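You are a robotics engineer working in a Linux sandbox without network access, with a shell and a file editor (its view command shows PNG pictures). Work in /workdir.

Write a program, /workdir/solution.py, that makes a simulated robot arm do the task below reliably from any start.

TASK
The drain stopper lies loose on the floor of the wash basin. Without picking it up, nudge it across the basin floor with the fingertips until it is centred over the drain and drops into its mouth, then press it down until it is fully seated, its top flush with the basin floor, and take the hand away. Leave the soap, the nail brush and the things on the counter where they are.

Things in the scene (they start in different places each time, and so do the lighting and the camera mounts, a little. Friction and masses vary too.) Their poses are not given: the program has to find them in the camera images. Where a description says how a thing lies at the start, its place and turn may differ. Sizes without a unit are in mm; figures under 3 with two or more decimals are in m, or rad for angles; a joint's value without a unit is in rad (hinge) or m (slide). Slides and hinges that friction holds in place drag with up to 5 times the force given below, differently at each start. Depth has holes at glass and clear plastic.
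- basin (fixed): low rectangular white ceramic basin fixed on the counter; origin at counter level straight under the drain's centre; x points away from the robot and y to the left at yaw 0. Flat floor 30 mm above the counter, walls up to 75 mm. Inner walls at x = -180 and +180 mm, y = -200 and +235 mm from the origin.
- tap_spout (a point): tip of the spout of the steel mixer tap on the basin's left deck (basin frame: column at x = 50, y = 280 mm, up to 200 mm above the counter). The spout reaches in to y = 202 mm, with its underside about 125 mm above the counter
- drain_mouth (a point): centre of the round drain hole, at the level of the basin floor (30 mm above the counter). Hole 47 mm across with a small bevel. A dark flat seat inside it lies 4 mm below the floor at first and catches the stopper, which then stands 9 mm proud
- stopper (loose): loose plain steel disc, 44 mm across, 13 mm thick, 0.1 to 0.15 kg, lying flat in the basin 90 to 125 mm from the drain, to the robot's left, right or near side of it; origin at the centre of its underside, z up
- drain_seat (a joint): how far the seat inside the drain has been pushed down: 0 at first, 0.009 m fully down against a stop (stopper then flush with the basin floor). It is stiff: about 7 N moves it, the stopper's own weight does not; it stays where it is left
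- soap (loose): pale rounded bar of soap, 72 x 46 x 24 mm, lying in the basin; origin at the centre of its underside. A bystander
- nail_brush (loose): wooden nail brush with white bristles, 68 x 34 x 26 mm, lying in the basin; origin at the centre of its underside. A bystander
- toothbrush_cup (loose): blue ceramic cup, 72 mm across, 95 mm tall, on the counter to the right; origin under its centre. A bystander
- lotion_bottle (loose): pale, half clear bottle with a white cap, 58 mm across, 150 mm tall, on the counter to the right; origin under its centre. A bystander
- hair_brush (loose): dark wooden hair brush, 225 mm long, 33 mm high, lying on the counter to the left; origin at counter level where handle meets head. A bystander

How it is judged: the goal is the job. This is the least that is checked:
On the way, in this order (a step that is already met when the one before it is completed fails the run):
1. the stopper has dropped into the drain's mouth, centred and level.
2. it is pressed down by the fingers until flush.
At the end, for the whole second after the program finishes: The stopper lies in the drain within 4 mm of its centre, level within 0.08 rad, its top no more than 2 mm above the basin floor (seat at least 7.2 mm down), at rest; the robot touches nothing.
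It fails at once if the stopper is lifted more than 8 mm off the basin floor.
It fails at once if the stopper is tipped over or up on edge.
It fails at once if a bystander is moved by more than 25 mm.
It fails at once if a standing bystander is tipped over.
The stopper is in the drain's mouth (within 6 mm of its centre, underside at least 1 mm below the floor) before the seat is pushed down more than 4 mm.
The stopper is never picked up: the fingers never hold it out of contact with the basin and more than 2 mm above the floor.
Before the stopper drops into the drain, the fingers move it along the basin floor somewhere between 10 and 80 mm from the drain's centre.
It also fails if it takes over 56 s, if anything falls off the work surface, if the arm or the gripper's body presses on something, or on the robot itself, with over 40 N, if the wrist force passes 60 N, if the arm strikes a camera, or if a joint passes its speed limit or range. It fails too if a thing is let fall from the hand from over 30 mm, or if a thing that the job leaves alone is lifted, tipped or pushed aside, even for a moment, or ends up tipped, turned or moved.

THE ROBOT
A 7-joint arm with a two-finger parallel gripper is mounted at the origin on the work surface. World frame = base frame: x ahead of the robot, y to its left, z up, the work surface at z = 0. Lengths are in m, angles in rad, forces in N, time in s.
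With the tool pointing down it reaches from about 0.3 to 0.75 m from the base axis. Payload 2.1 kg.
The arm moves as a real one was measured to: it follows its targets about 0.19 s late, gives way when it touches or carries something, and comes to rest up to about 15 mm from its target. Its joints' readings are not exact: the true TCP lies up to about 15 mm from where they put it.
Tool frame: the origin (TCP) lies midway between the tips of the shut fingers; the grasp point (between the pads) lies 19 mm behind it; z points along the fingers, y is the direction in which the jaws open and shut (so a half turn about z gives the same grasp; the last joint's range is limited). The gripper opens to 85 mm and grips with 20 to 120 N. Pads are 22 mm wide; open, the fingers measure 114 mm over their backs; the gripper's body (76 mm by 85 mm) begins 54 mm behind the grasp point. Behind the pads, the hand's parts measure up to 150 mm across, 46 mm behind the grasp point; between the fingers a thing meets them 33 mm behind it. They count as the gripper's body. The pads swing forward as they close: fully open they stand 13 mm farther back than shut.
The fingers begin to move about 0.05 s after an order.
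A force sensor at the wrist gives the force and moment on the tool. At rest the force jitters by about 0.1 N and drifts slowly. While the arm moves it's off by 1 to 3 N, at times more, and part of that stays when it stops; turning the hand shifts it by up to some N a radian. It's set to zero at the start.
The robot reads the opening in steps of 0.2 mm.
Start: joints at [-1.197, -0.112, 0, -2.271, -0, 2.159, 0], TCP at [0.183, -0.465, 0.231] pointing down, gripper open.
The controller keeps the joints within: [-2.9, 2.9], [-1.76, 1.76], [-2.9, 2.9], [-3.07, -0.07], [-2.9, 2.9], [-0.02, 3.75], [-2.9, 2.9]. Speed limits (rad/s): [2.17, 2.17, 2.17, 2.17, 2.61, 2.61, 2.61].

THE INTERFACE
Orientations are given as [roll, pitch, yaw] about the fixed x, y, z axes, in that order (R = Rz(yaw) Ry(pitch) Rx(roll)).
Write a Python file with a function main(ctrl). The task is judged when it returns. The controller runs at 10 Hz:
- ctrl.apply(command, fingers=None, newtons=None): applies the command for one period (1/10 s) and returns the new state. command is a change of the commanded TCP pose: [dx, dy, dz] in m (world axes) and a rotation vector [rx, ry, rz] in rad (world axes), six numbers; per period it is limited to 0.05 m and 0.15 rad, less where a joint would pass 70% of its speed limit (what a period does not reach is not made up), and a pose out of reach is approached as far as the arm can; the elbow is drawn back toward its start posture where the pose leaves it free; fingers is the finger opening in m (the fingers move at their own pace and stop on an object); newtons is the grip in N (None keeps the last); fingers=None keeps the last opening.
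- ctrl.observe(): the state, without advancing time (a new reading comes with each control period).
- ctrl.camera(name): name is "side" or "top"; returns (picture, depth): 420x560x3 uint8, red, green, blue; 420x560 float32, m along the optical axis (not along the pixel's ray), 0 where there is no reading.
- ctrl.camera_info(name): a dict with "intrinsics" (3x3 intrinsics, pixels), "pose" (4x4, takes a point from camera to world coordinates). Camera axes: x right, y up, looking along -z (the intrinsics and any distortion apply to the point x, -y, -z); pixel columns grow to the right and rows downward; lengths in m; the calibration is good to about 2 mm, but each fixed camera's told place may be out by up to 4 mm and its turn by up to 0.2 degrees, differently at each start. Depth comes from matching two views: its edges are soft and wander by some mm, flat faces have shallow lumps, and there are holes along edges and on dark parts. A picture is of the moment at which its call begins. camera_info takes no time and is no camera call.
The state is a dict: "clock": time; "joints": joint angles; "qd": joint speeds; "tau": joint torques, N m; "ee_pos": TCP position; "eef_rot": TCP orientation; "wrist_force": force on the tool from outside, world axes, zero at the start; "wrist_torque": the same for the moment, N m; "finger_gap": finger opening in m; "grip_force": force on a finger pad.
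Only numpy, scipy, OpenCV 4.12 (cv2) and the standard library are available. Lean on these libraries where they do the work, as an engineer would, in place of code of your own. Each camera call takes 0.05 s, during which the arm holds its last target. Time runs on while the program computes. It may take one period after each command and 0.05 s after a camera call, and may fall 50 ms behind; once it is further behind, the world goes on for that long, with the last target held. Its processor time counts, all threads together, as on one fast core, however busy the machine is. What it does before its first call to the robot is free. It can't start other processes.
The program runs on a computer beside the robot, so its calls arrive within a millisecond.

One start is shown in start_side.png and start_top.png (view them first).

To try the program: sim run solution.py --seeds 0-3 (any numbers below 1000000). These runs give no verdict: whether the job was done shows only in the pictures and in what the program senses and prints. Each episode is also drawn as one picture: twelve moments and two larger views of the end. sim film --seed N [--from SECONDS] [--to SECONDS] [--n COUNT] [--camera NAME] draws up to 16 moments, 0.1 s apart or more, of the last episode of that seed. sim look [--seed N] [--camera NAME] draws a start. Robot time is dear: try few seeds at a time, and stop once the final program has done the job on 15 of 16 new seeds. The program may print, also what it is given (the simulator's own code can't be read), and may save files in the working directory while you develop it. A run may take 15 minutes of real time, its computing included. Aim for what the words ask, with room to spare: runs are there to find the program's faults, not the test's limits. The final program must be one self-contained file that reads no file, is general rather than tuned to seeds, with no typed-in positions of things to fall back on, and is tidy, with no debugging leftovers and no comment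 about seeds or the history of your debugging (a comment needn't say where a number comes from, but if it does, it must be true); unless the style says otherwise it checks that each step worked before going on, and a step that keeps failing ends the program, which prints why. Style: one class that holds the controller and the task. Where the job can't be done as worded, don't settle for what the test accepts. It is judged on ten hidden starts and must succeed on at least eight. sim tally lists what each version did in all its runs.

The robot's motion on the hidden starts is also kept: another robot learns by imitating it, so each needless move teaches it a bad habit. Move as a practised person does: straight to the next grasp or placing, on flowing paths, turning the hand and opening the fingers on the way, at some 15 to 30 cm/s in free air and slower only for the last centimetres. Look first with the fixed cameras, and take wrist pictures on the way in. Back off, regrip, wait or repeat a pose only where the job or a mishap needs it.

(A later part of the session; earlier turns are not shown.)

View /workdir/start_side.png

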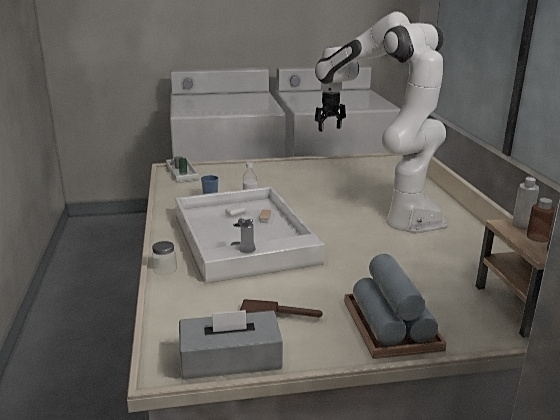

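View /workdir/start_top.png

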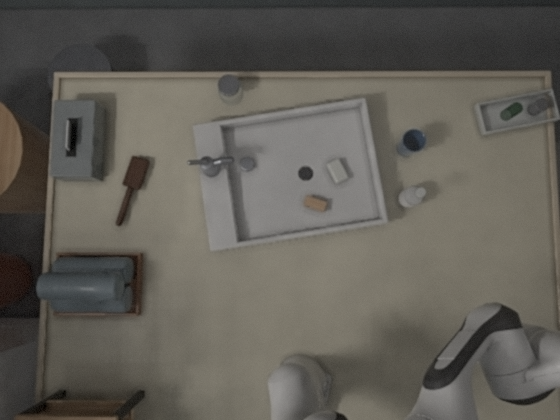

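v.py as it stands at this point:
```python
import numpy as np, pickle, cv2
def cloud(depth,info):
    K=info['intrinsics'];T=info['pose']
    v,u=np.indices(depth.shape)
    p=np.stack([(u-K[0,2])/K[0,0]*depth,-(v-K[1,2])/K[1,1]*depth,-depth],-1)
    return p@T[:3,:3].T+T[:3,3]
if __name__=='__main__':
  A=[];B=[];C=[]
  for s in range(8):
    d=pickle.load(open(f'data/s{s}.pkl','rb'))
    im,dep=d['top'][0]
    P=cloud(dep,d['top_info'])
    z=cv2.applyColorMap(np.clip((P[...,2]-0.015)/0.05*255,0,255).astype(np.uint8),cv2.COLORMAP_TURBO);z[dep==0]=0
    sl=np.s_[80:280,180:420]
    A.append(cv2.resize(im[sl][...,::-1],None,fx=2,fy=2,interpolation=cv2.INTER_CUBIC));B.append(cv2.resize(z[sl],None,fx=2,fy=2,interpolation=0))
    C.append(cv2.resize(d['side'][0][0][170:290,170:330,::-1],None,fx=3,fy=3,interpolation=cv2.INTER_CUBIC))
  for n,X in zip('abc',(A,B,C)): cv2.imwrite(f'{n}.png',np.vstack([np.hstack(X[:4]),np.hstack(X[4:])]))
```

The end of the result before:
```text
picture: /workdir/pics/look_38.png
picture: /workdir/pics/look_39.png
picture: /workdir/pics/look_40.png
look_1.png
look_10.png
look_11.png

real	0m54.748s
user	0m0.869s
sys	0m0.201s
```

```bash
cd /workdir; python -c "
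import cv2,numpy as np
I=[cv2.imread(f'pics/look_{i}.png') for i in range(1,41)];print(I[0].shape)
I=[cv2.putText(cv2.resize(i,(560,420))[80:310,170:440].copy(),str(k+8),(5,20),0,.6,(0,255,255)) for k,i in enumerate(I)]
cv2.imwrite('a.png',np.vstack([np.hstack(I[r*8:r*8+8]) for r in range(5)]))"
```

View /workdir/a.png

```text
(420, 560, 3)
```

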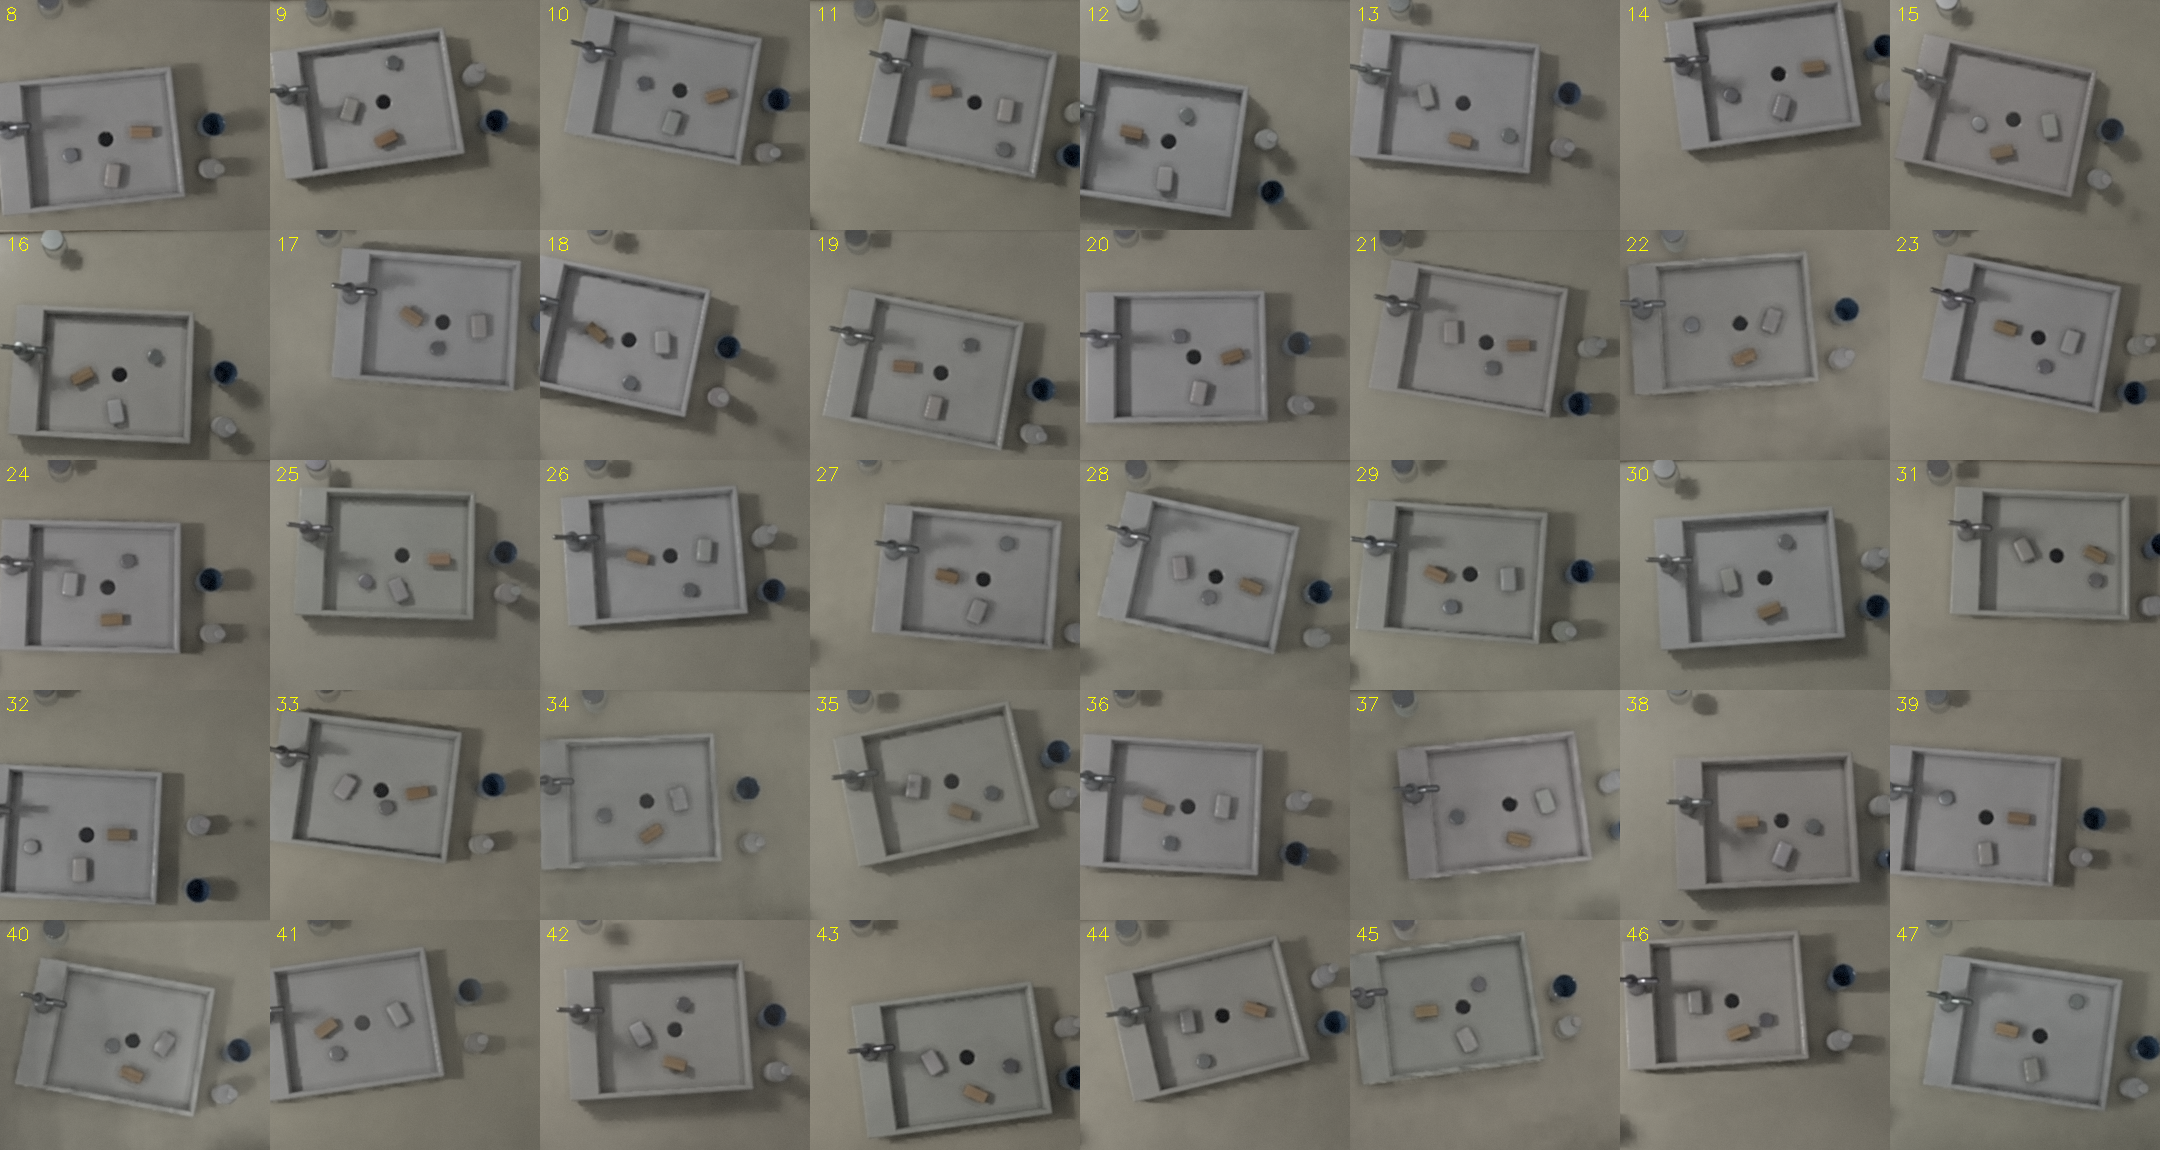

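```bash
cd /workdir; rm pics/look*; cat > e1.py <<'E'
import numpy as np, pickle
from scipy.spatial.transform import Rotation as R, Slerp
def main(ctrl):
    s=ctrl.observe()
    d={n+'_info':ctrl.camera_info(n) for n in('top','side')}
    for n in('top','side'): d[n]=[ctrl.camera(n) for _ in range(3)]
    d['log']=[];d['shots']=[]
    cur=[np.array(s['ee_pos']),R.from_euler('xyz',s['eef_rot'])]
    def shot():
        st=ctrl.observe();d['shots'].append((st,ctrl.camera('top'),ctrl.camera('side')))
    def go(p,yaw,tilt,n,hold=6):
        r=R.from_rotvec(tilt)*R.from_euler('xyz',[np.pi,0,yaw]);p=np.array(p);p0=cur[0];sl=Slerp([0,1],R.concatenate([cur[1],r]))
        for i in range(n+hold):
            t=min(1,(i+1)/n);t=t*t*(3-2*t)
            q=p0+(p-p0)*t;rr=sl(t)
            st=ctrl.apply(np.r_[q-cur[0],(rr*cur[1].inv()).as_rotvec()],fingers=0.028)
            cur[:]=q,rr;d['log'].append((q,rr.as_quat(),st))
        shot()
        print(st['clock'],np.round((st['ee_pos']-p)*1000,1),np.round((R.from_euler('xyz',st['eef_rot'])*r.inv()).as_rotvec(),3),np.round(st['wrist_force'],1),np.round(st['joints'],2),st['finger_gap'])
    go([.42,-.15,.22],-.5,[.4,-.2,0],20)
    go([.5,-.05,.11],0,[.4,-.2,0],10)
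    go([.5,-.05,.11],0,[0,-.5,0],10)
    go([.5,-.05,.11],0,[0,0,0],10)
    go([.5,-.05,.11],-1.57,[0,0,0],18)
    go([.5,-.05,.11],-1.57,[.45,0,0],10)
    go([.5,-.05,.11],-1.57,[0,-.5,0],10)
    go([.6,.05,.11],-1.57,[.45,0,0],10)
    go([.6,.05,.11],-.8,[.35,-.35,0],10)
    go([.6,.05,.11],0,[0,-.5,0],10)
    go([.6,.05,.11],.8,[-.35,-.35,0],10)
    go([.6,.0,.06],.8,[0,0,0],10)
    z=cur[0].copy()
    for i in range(40):
        z=z-[0,0,.002]
        st=ctrl.apply([0,0,-.002,0,0,0]);print(np.round(z[2]*1e3,1),np.round(st['ee_pos']*1e3,1),np.round(st['wrist_force'],1))
        if st['wrist_force'][2]>15:break
    shot()
    for i in range(14):
        z=z+[0,0,.002]
        st=ctrl.apply([0,0,.002,0,0,0]);print(np.round(z[2]*1e3,1),np.round(st['ee_pos']*1e3,1),np.round(st['wrist_force'],1))
    pickle.dump(d,open('data/e1.pkl','wb'))
E
sim run e1.py --seeds 0; cat > v2.py <<'E'
import numpy as np,pickle,cv2
d=pickle.load(open('data/e1.pkl','rb'))
def proj(p,i):
    c=(p-i['pose'][:3,3])@i['pose'][:3,:3];K=i['intrinsics']
    return np.stack([K[0,2]+K[0,0]*c[...,0]/-c[...,2],K[1,2]+K[1,1]*c[...,1]/c[...,2]],-1)
for k,n in((1,'top'),(2,'side')):
    A=[]
    for s in d['shots'][:12]:
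        uv=proj(s[0]['ee_pos'],d[n+'_info'])
        im=cv2.getRectSubPix(s[k][0][...,::-1].copy(),(91,91),(uv[0],uv[1]-(20 if k==2 else 0)))
        im=cv2.resize(cv2.convertScaleAbs(im,alpha=1.5),None,fx=5,fy=5,interpolation=cv2.INTER_CUBIC)
        cv2.circle(im,(227,227+(100 if k==2 else 0)),2,(0,0,255),-1);A.append(im)
    cv2.imwrite('ab'[k-1]+'.png',np.vstack([np.hstack(A[r*4:r*4+4]) for r in range(3)]))
E
python v2.py
```

View /workdir/a.png

View /workdir/b.png

```text
seed 0: ran (28.2 s)
  peaks (forces smoothed over 0.04 s; joint_speed as a share of its limit): {'wrist_N': 19.15, 'joint_speed': 0.7}
  printed:
    2.9 [-6.   0.1 -2.4] [-0.011  0.018 -0.005] [-0.4 -0.2  0.1] [-0.66 -0.23  0.1  -2.47  0.53  2.11 -0.37] 0.028
    4.6 [-6.3  0.2 -1.8] [-0.001  0.02   0.002] [-0.6 -0.   0. ] [-0.39  0.08  0.15 -2.45  0.72  2.47 -0.83] 0.028
    6.3 [-3.9  2.4 -3.9] [0.016 0.012 0.005] [-0.5 -0.1 -0.4] [-0.14  0.04  0.24 -2.63  1.37  3.18 -1.29] 0.028
    8.0 [8.8 4.6 3.6] [ 0.03  -0.191  0.01 ] [-0.6 -0.1 -0.1] [-0.14  0.03  0.05 -2.53  0.12  2.74 -0.21] 0.028
    10.5 [7.6 3.3 2.4] [-0.165 -0.028  0.013] [0.2 0.1 0. ] [-0.03  0.09 -0.   -2.38 -0.27  2.49  1.73] 0.028
    12.2 [ 6.9 -2.1  1.7] [-0.206 -0.02  -0.012] [ 0.2 -0.   0.2] [-0.18  0.13 -0.01 -2.33  0.37  2.4   1.11] 0.028
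    13.9 [13.7 -3.9 -0.3] [-0.097  0.111 -0.061] [0.3 0.  0.1] [-0.19  0.03  0.02 -2.65 -0.61  3.06  2.02] 0.028
    15.6 [  7.8 -19.    2.4] [-0.182  0.045  0.003] [ 0.2 -0.2  0.2] [-0.17  0.4   0.14 -1.93  0.28  2.25  1.36] 0.028
    17.3 [ 11.  -13.7   0.6] [-0.12  -0.033 -0.076] [-0.3  0.1  0.1] [-0.31  0.25  0.37 -2.34  0.55  2.96  0.36] 0.028
    19.0 [  6.9 -13.2   3. ] [ 0.013 -0.101 -0.093] [-0.4 -0.2 -0.3] [ 0.53  0.27 -0.44 -2.51  0.    3.34  0.23] 0.028
    20.7 [  5.6 -12.2   3.7] [ 0.105 -0.134 -0.021] [-0.5 -0.5 -0.4] [ 1.1   0.39 -0.98 -2.39 -0.28  3.03 -0.24] 0.028
    22.4 [  6.4 -15.3   5.3] [ 0.054 -0.12  -0.085] [-0.7 -0.3 -0.1] [ 0.16  0.39 -0.19 -2.13  0.25  2.62 -0.94] 0.028
    58.0 [606.7 -15.5  65.2] [-0.8 -0.6  0.1]
    56.0 [606.6 -15.3  65. ] [-0.7 -0.6  0.1]
    54.0 [606.3 -14.7  64.2] [-0.6 -0.4  0.1]
    52.0 [605.6 -14.   62.7] [-0.7 -0.3  0.2]
    50.0 [604.7 -13.7  60.7] [-1.  -0.6  0.2]
    48.0 [603.8 -13.7  58.6] [-0.9 -0.3  0.2]
    46.0 [603.1 -13.6  56.6] [-1.2 -0.3  0.2]
    44.0 [602.5 -13.6  54.7] [-0.6 -0.4  0.3]
    42.0 [602.  -13.6  52.8] [-0.7 -0.5  0.2]
    40.0 [601.7 -13.5  51. ] [-0.7 -0.1  0. ]
    38.0 [601.6 -13.6  49.1] [-0.4 -0.6  0.1]
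    36.0 [601.6 -13.7  47.2] [-1.1 -0.5  0.3]
    34.0 [601.5 -13.7  45.1] [-0.4 -0.3  0. ]
    32.0 [601.5 -13.8  43.1] [-0.6 -0.4  0. ]
    30.0 [601.5 -13.8  41.1] [-0.8 -0.6  0. ]
    28.0 [601.5 -13.9  39.1] [-0.6 -0.3  0.1]
    26.0 [601.5 -13.9  37.1] [-0.6 -0.5  0.3]
    24.0 [601.6 -13.9  35.6] [-5.7 -0.5  8.6]
    22.0 [601.7 -13.9  35.6] [-3.3 -0.6  5.7]
    20.0 [601.7 -13.9  35.6] [-3.6 -0.6  6.4]
    18.0 [601.7 -13.9  35.6] [-4.1 -0.4  7.5]
    16.0 [601.7 -13.9  35.5] [-4.7 -0.4  8.4]
    14.0 [601.7 -13.9  35.5] [-5.1 -0.3  9.4]
    12.0 [601.7 -13.9  35.4] [-5.5 -0.5 10.2]
    10.0 [601.7 -13.9  35.4] [-6.1 -0.5 11.1]
    8.0 [601.7 -13.9  35.4] [-6.7 -0.5 12.3]
    6.0 [601.7 -13.9  35.4] [-7.2 -0.5 13.6]
    4.0 [601.7 -13.9  35.3] [-7.8 -0.5 14.9]
    2.0 [601.7 -14.   35.2] [-8.4 -0.5 16.2]
    4.0 [601.7 -13.9  35.2] [-8.9 -0.5 17.4]
    6.0 [601.7 -13.9  35.2] [-8.9 -0.5 17.6]
    8.0 [601.7 -14.   35.2] [-8.9 -0.4 17.5]
    10.0 [601.6 -13.9  35.2] [-8.6 -0.3 17.4]
    12.0 [601.6 -13.9  35.2] [-8.  -0.4 16.1]
    14.0 [601.6 -13.9  35.3] [-7.4 -0.4 15. ]
    16.0 [601.7 -13.9  35.3] [-7.  -0.4 13.5]
    18.0 [601.7 -13.9  35.3] [-6.4 -0.3 12.2]
    20.0 [601.7 -13.9  35.4] [-6.2 -0.4 11.3]
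    22.0 [601.7 -13.9  35.4] [-5.9 -0.4 10.2]
    24.0 [601.7 -13.9  35.5] [-5.7 -0.4  9. ]
    26.0 [601.7 -13.9  35.5] [-5.3 -0.3  7.8]
    28.0 [601.8 -13.9  35.5] [-5.  -0.5  6.7]
    30.0 [601.8 -13.9  35.6] [-4.8 -0.5  5.6]
seed 0 drawn, picture: /workdir/pics/film_9_0.png
1 run
```

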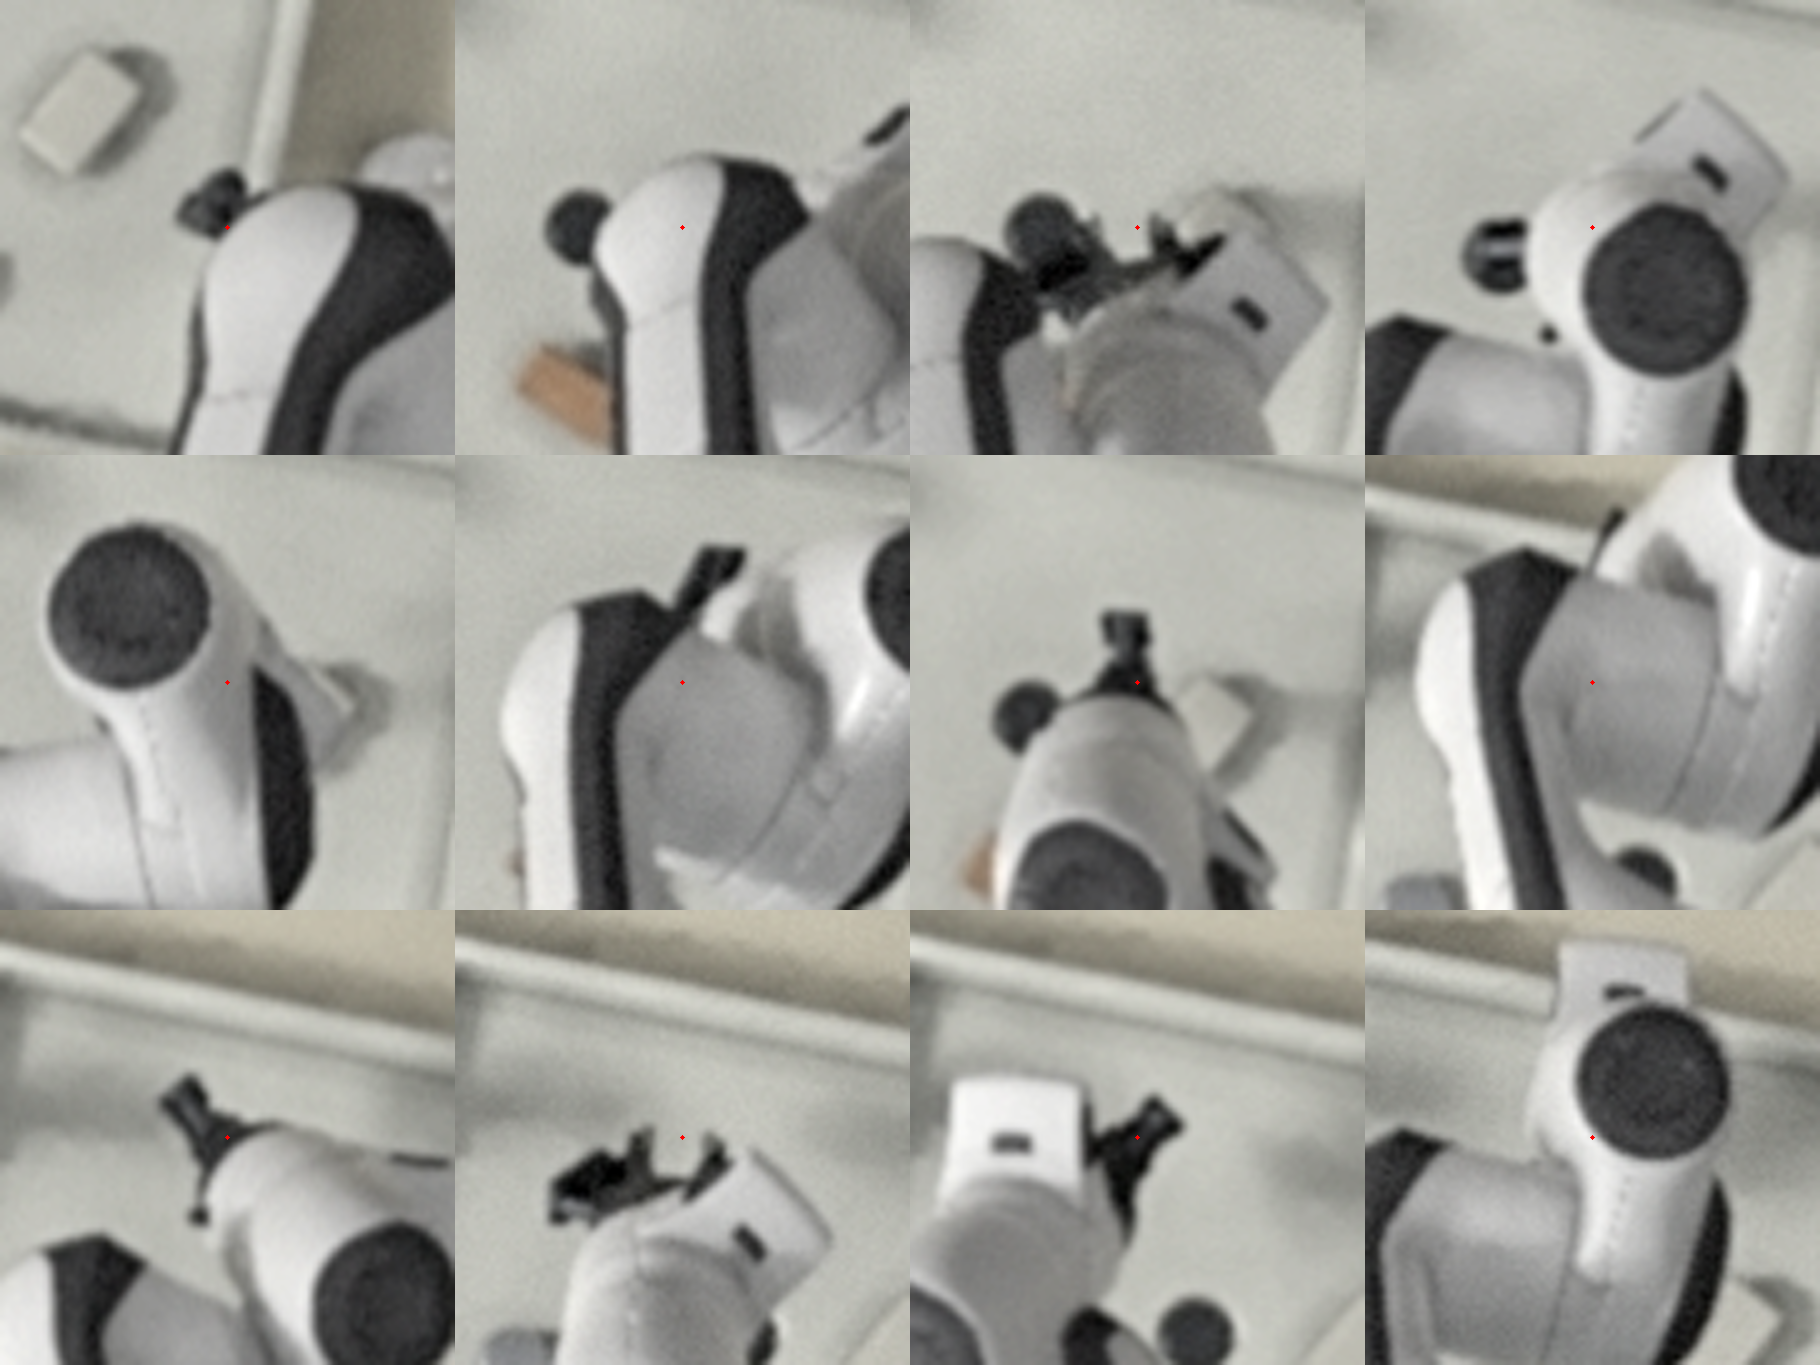

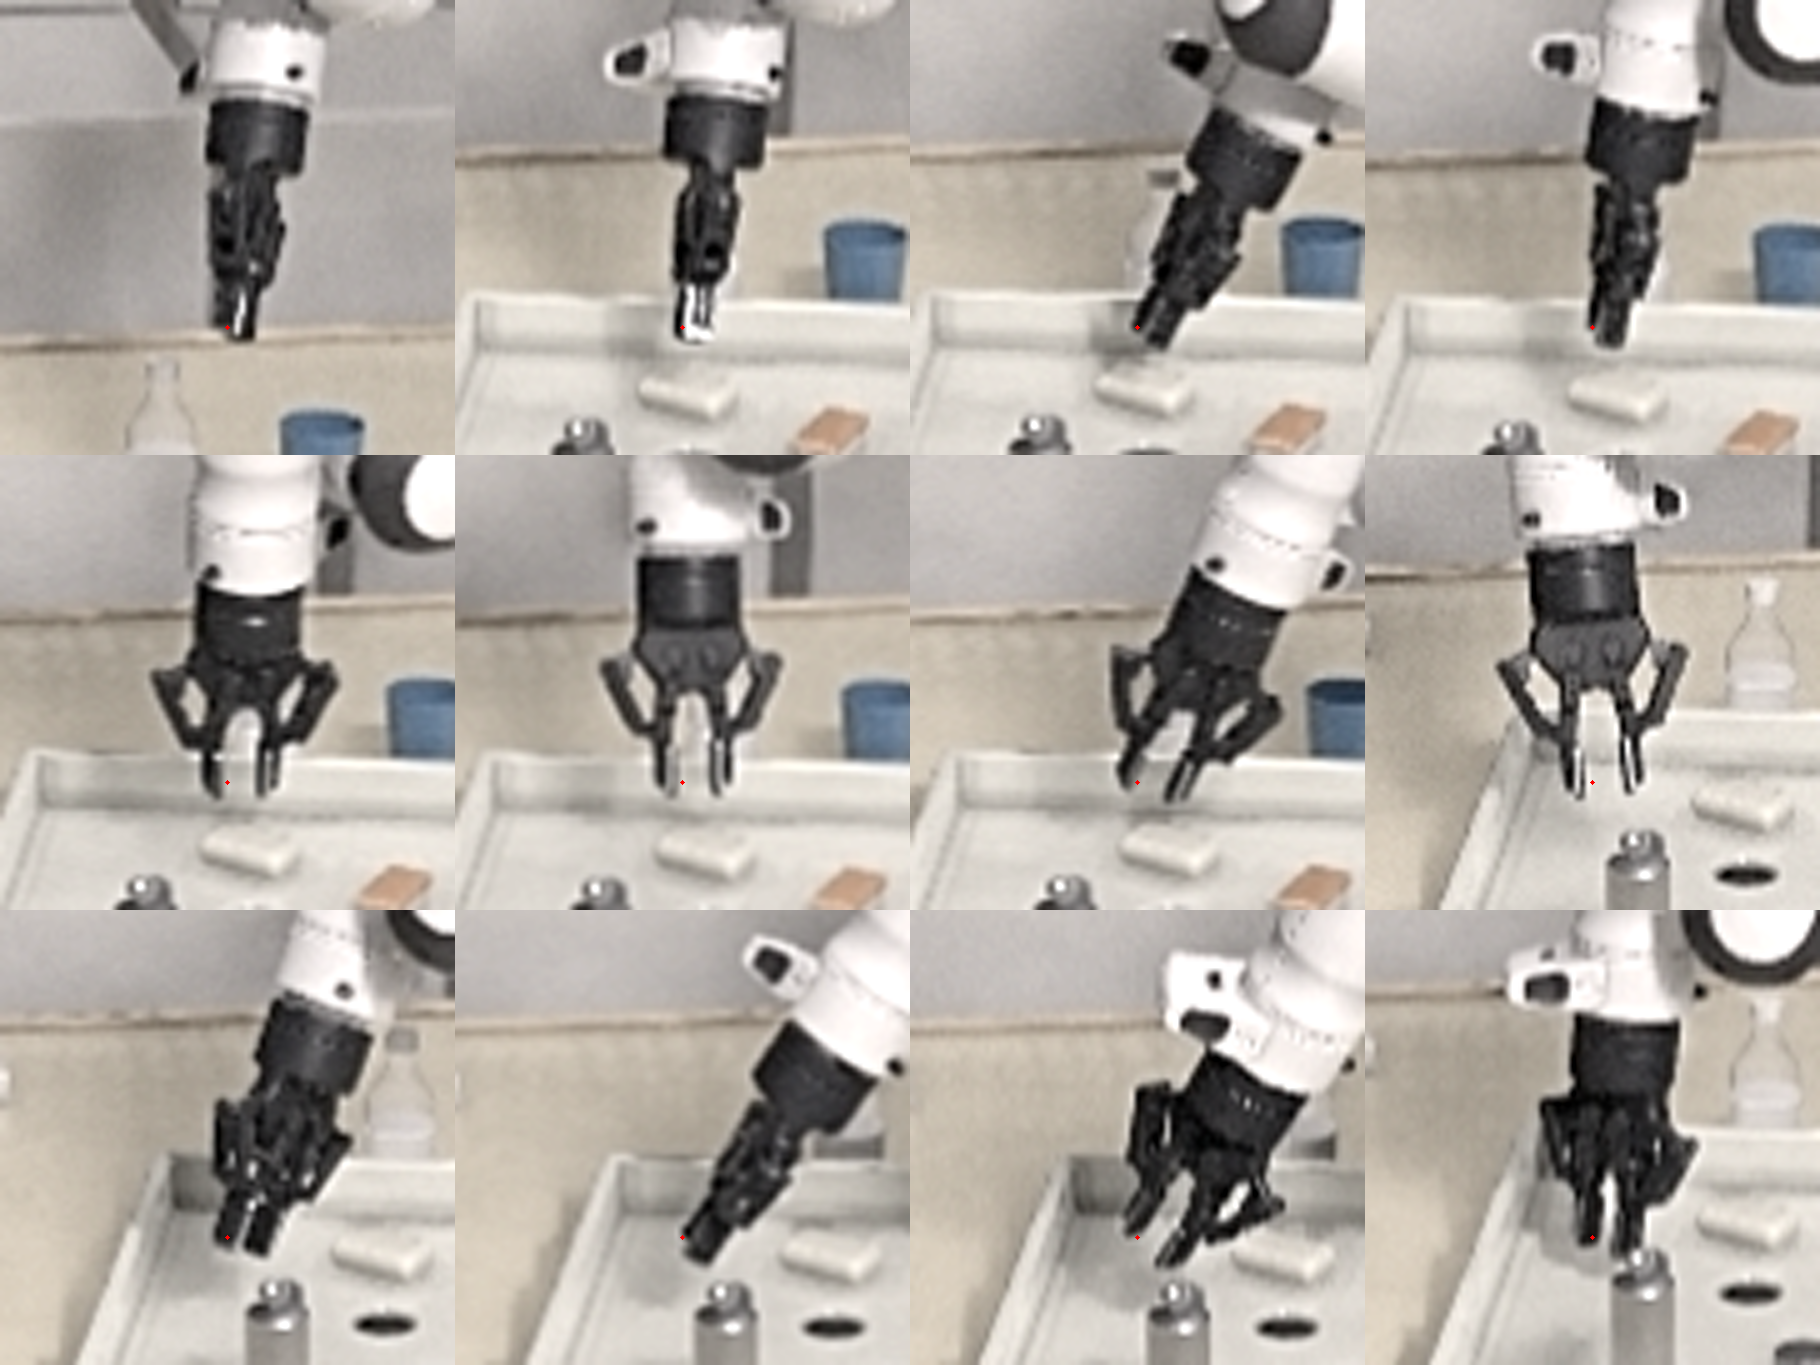

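```bash
cd /workdir; cat > g.py <<'E'
import numpy as np,pickle,cv2
from scipy.spatial.transform import Rotation as R
from v import cloud
np.set_printoptions(precision=4,suppress=True)
DH=[(0,.333,0),(0,0,-1),(0,.316,1),(.0825,0,1),(-.0825,.384,-1),(0,0,1),(.088,0,1)]
def fk(q):
    T=np.eye(4);F=[]
    for (a,d,al),t in zip(DH,q):
        A=np.eye(4);A[:3,:3]=R.from_euler('XZ',[al*np.pi/2,t]).as_matrix();A[:3,3]=[a,0,0]+A[:3,2]*d
        T=T@A;F.append(T)
    return F
d=pickle.load(open('data/e1.pkl','rb'))
for i,(s,t,sd) in enumerate(d['shots']):
    F=fk(s['joints'])[-1];Rt=R.from_euler('xyz',s['eef_rot']).as_matrix()
    P=(cloud(t[1],d['top_info'])-s['ee_pos'])@Rt
    m=(np.hypot(P[...,0],P[...,1])<.02)&(t[1]>0)&(P[...,2]<-.25)
    print(i,(s['ee_pos']-F[:3,3])@F[:3,:3],R.from_matrix(F[:3,:3].T@Rt).as_rotvec(),m.sum(),np.median(P[m][:,2]))
for k in range(8):
    e=pickle.load(open(f'data/s{k}.pkl','rb'))
    Z=[cloud(x[1],e['top_info'])[...,2] for x in e['top']]
    b=lambda z:cv2.GaussianBlur(cv2.medianBlur(z[290:330,170:250].astype('f4'),3),(0,0),2)
    print([np.median(b(z)) for z in Z],b(Z[0]).std(),(b(Z[0])-b(Z[1])).std(),np.median(Z[0][20:50,200:400]),(e['top'][0][0].astype(float)-e['top'][1][0]).std())
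A=[]
for s in (d['state'],d['side'][0][0]),(d['shots'][5][0],d['shots'][5][2][0]),(d['shots'][1][0],d['shots'][1][2][0]):
    i=d['side_info'];Rt=R.from_euler('xyz',s[0]['eef_rot']).as_matrix();ax=0 if len(A)==2 else 1
    v,u=np.mgrid[-.36:.02:.0004,-.11:.11:.0004]
    p=s[0]['ee_pos']+u[...,None]*Rt[:,ax]+v[...,None]*Rt[:,2]
    c=(p-i['pose'][:3,3])@i['pose'][:3,:3];K=i['intrinsics']
    im=cv2.remap(s[1],(K[0,2]+K[0,0]*c[...,0]/-c[...,2]).astype('f4'),(K[1,2]+K[1,1]*c[...,1]/c[...,2]).astype('f4'),cv2.INTER_CUBIC)
    im=cv2.convertScaleAbs(im,alpha=1.5);im[::50,::4]=(0,0,255);im[::4,25::50]=(0,0,255);im[900]=(0,255,0);im[:,275]=(0,255,0);A.append(im)
cv2.imwrite('a.png',np.hstack(A))
E
python g.py
```

View /workdir/a.png

View /workdir/pics/film_9_0.png

```text
0 [ 0.     -0.      0.2804] [ 0. -0. -0.] 210 -0.35144928832862377
1 [ 0.     -0.      0.2804] [0. 0. 0.] 201 -0.35189894755093243
2 [-0.     -0.      0.2804] [ 0. -0.  0.] 235 -0.3538040600817461
3 [ 0.     -0.      0.2804] [0. 0. 0.] 313 -0.35431226748180294
4 [-0.      0.      0.2804] [ 0. -0.  0.] 297 -0.35494642297195533
5 [-0.      0.      0.2804] [ 0. -0.  0.] 198 -0.3518237501184732
6 [-0.     -0.      0.2804] [ 0. -0.  0.] 296 -0.35404434807553126
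7 [-0.     -0.      0.2804] [-0. -0.  0.] 203 -0.3530908064288068
8 [-0.     -0.      0.2804] [ 0. -0.  0.] 264 -0.35235497303260954
9 [-0.     -0.      0.2804] [ 0. -0.  0.] 955 -0.6295202017797634
10 [-0.     -0.      0.2804] [0. 0. 0.] 250 -0.3546577891794289
11 [ 0.     -0.      0.2804] [0. 0. 0.] 241 -0.3533790761405345
12 [ 0.     -0.      0.2804] [0. 0. 0.] 236 -0.3527642200407329
[np.float32(0.0013289235), np.float32(0.00094924076), np.float32(0.0015129028)] 0.0013685145 0.0015829775 -0.7502463369967356 2.5411122739153615
[np.float32(-0.0016708039), np.float32(-0.0038312955), np.float32(-0.0031322646)] 0.07784545 0.06656882 -0.7615787574110335 2.4401534668304072
[np.float32(0.0039868653), np.float32(0.0034827215), np.float32(0.004500077)] 0.0016367747 0.0015835657 -0.7446247314517951 2.4540072585594253
[np.float32(-0.0016648207), np.float32(-0.0016337533), np.float32(-0.0021805787)] 0.001974161 0.0015451213 -0.7530805555924593 2.4115444381728763
[np.float32(-0.010528691), np.float32(-0.010505971), np.float32(-0.010279547)] 0.0019999426 0.0016115888 -0.7665963258678938 2.4338657625544258
[np.float32(-0.009643044), np.float32(-0.009588577), np.float32(-0.0090171825)] 0.0018018921 0.0015005744 -0.7626983925975113 2.4675854676991094
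[np.float32(-0.0015558299), np.float32(-0.0017243065), np.float32(-0.0024610679)] 0.0016868802 0.0016310951 -0.7520983110085082 2.3373717597511185
[np.float32(0.0026600338), np.float32(0.0024114263), np.float32(0.0023478032)] 0.0017223192 0.0019197819 -0.7399731531898281 2.49430375083888
Traceback (most recent call last):
  File "/workdir/g.py", line 24, in <module>
    for s in (d['state'],d['side'][0][0]),(d['shots'][5][0],d['shots'][5][2][0]),(d['shots'][1][0],d['shots'][1][2][0]):
              ~^^^^^^^^^
KeyError: 'state'
```

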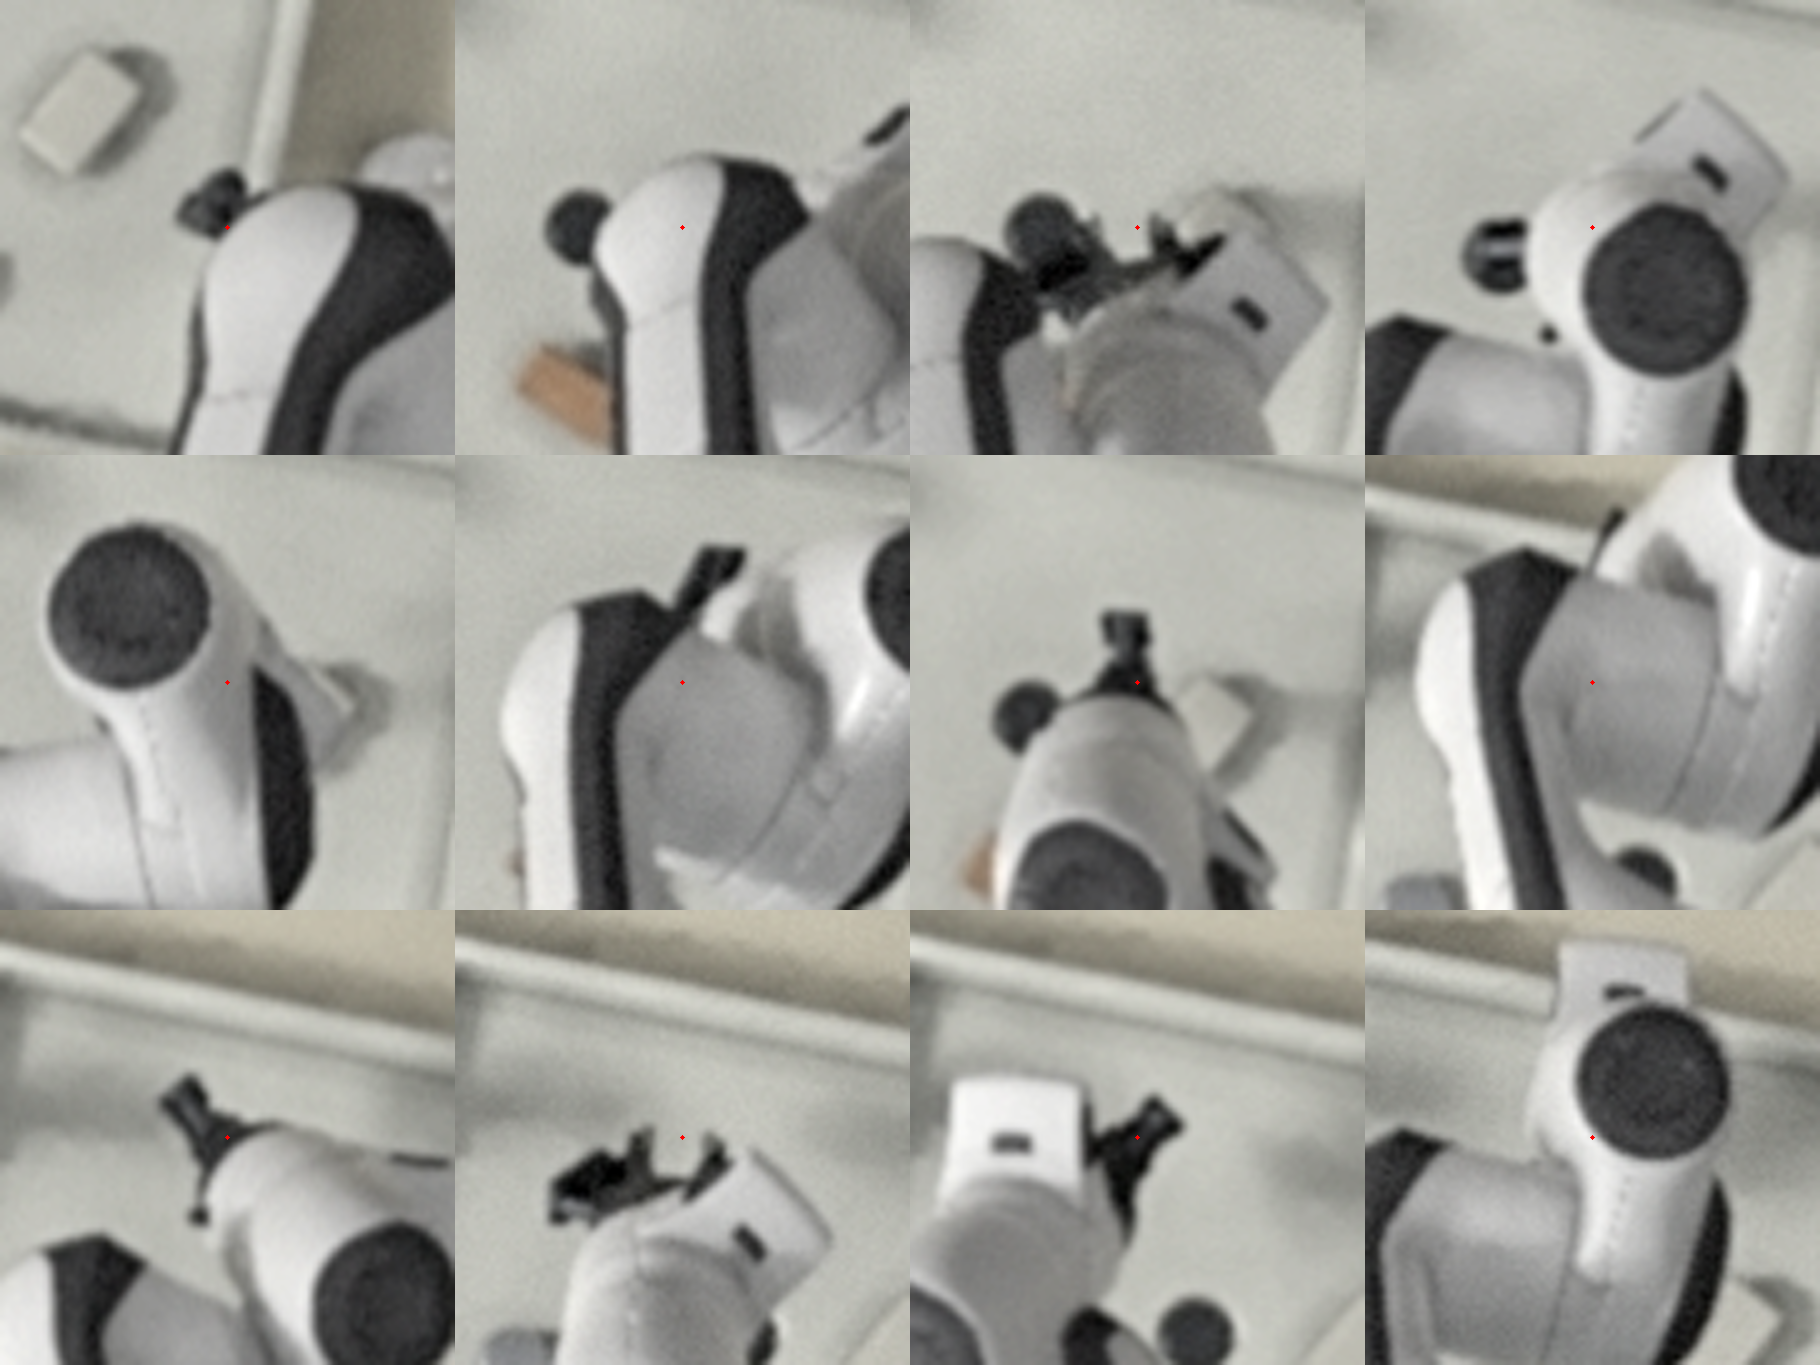

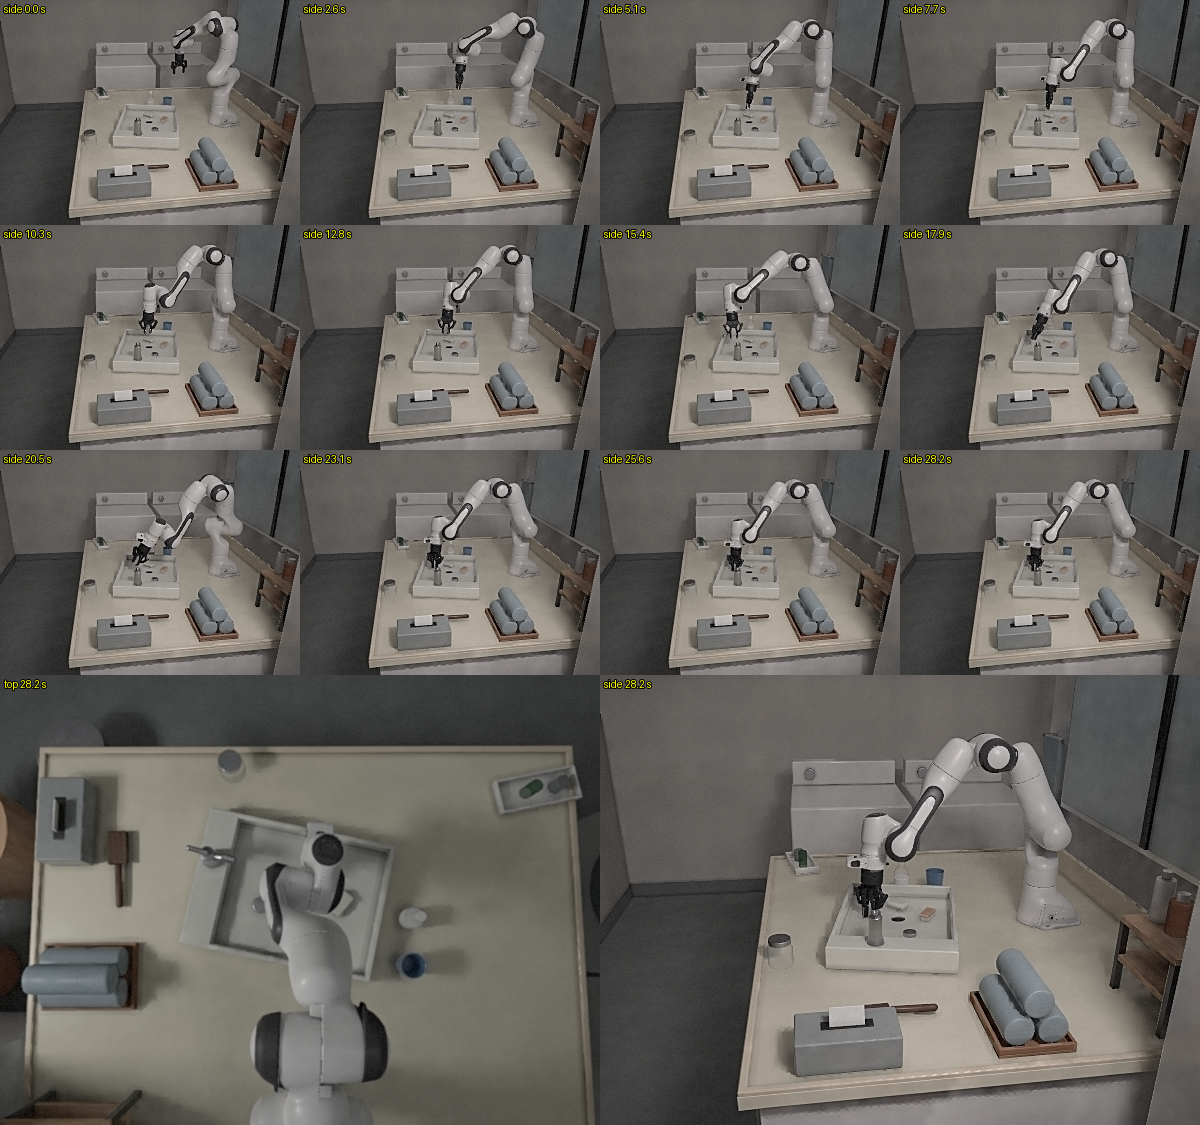

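```bash
cd /workdir; sed -i "s/(d\['state'\],/(pickle.load(open('data\/s0.pkl','rb'))['state'],/" g.py; python g.py >/dev/null
```

View /workdir/a.png

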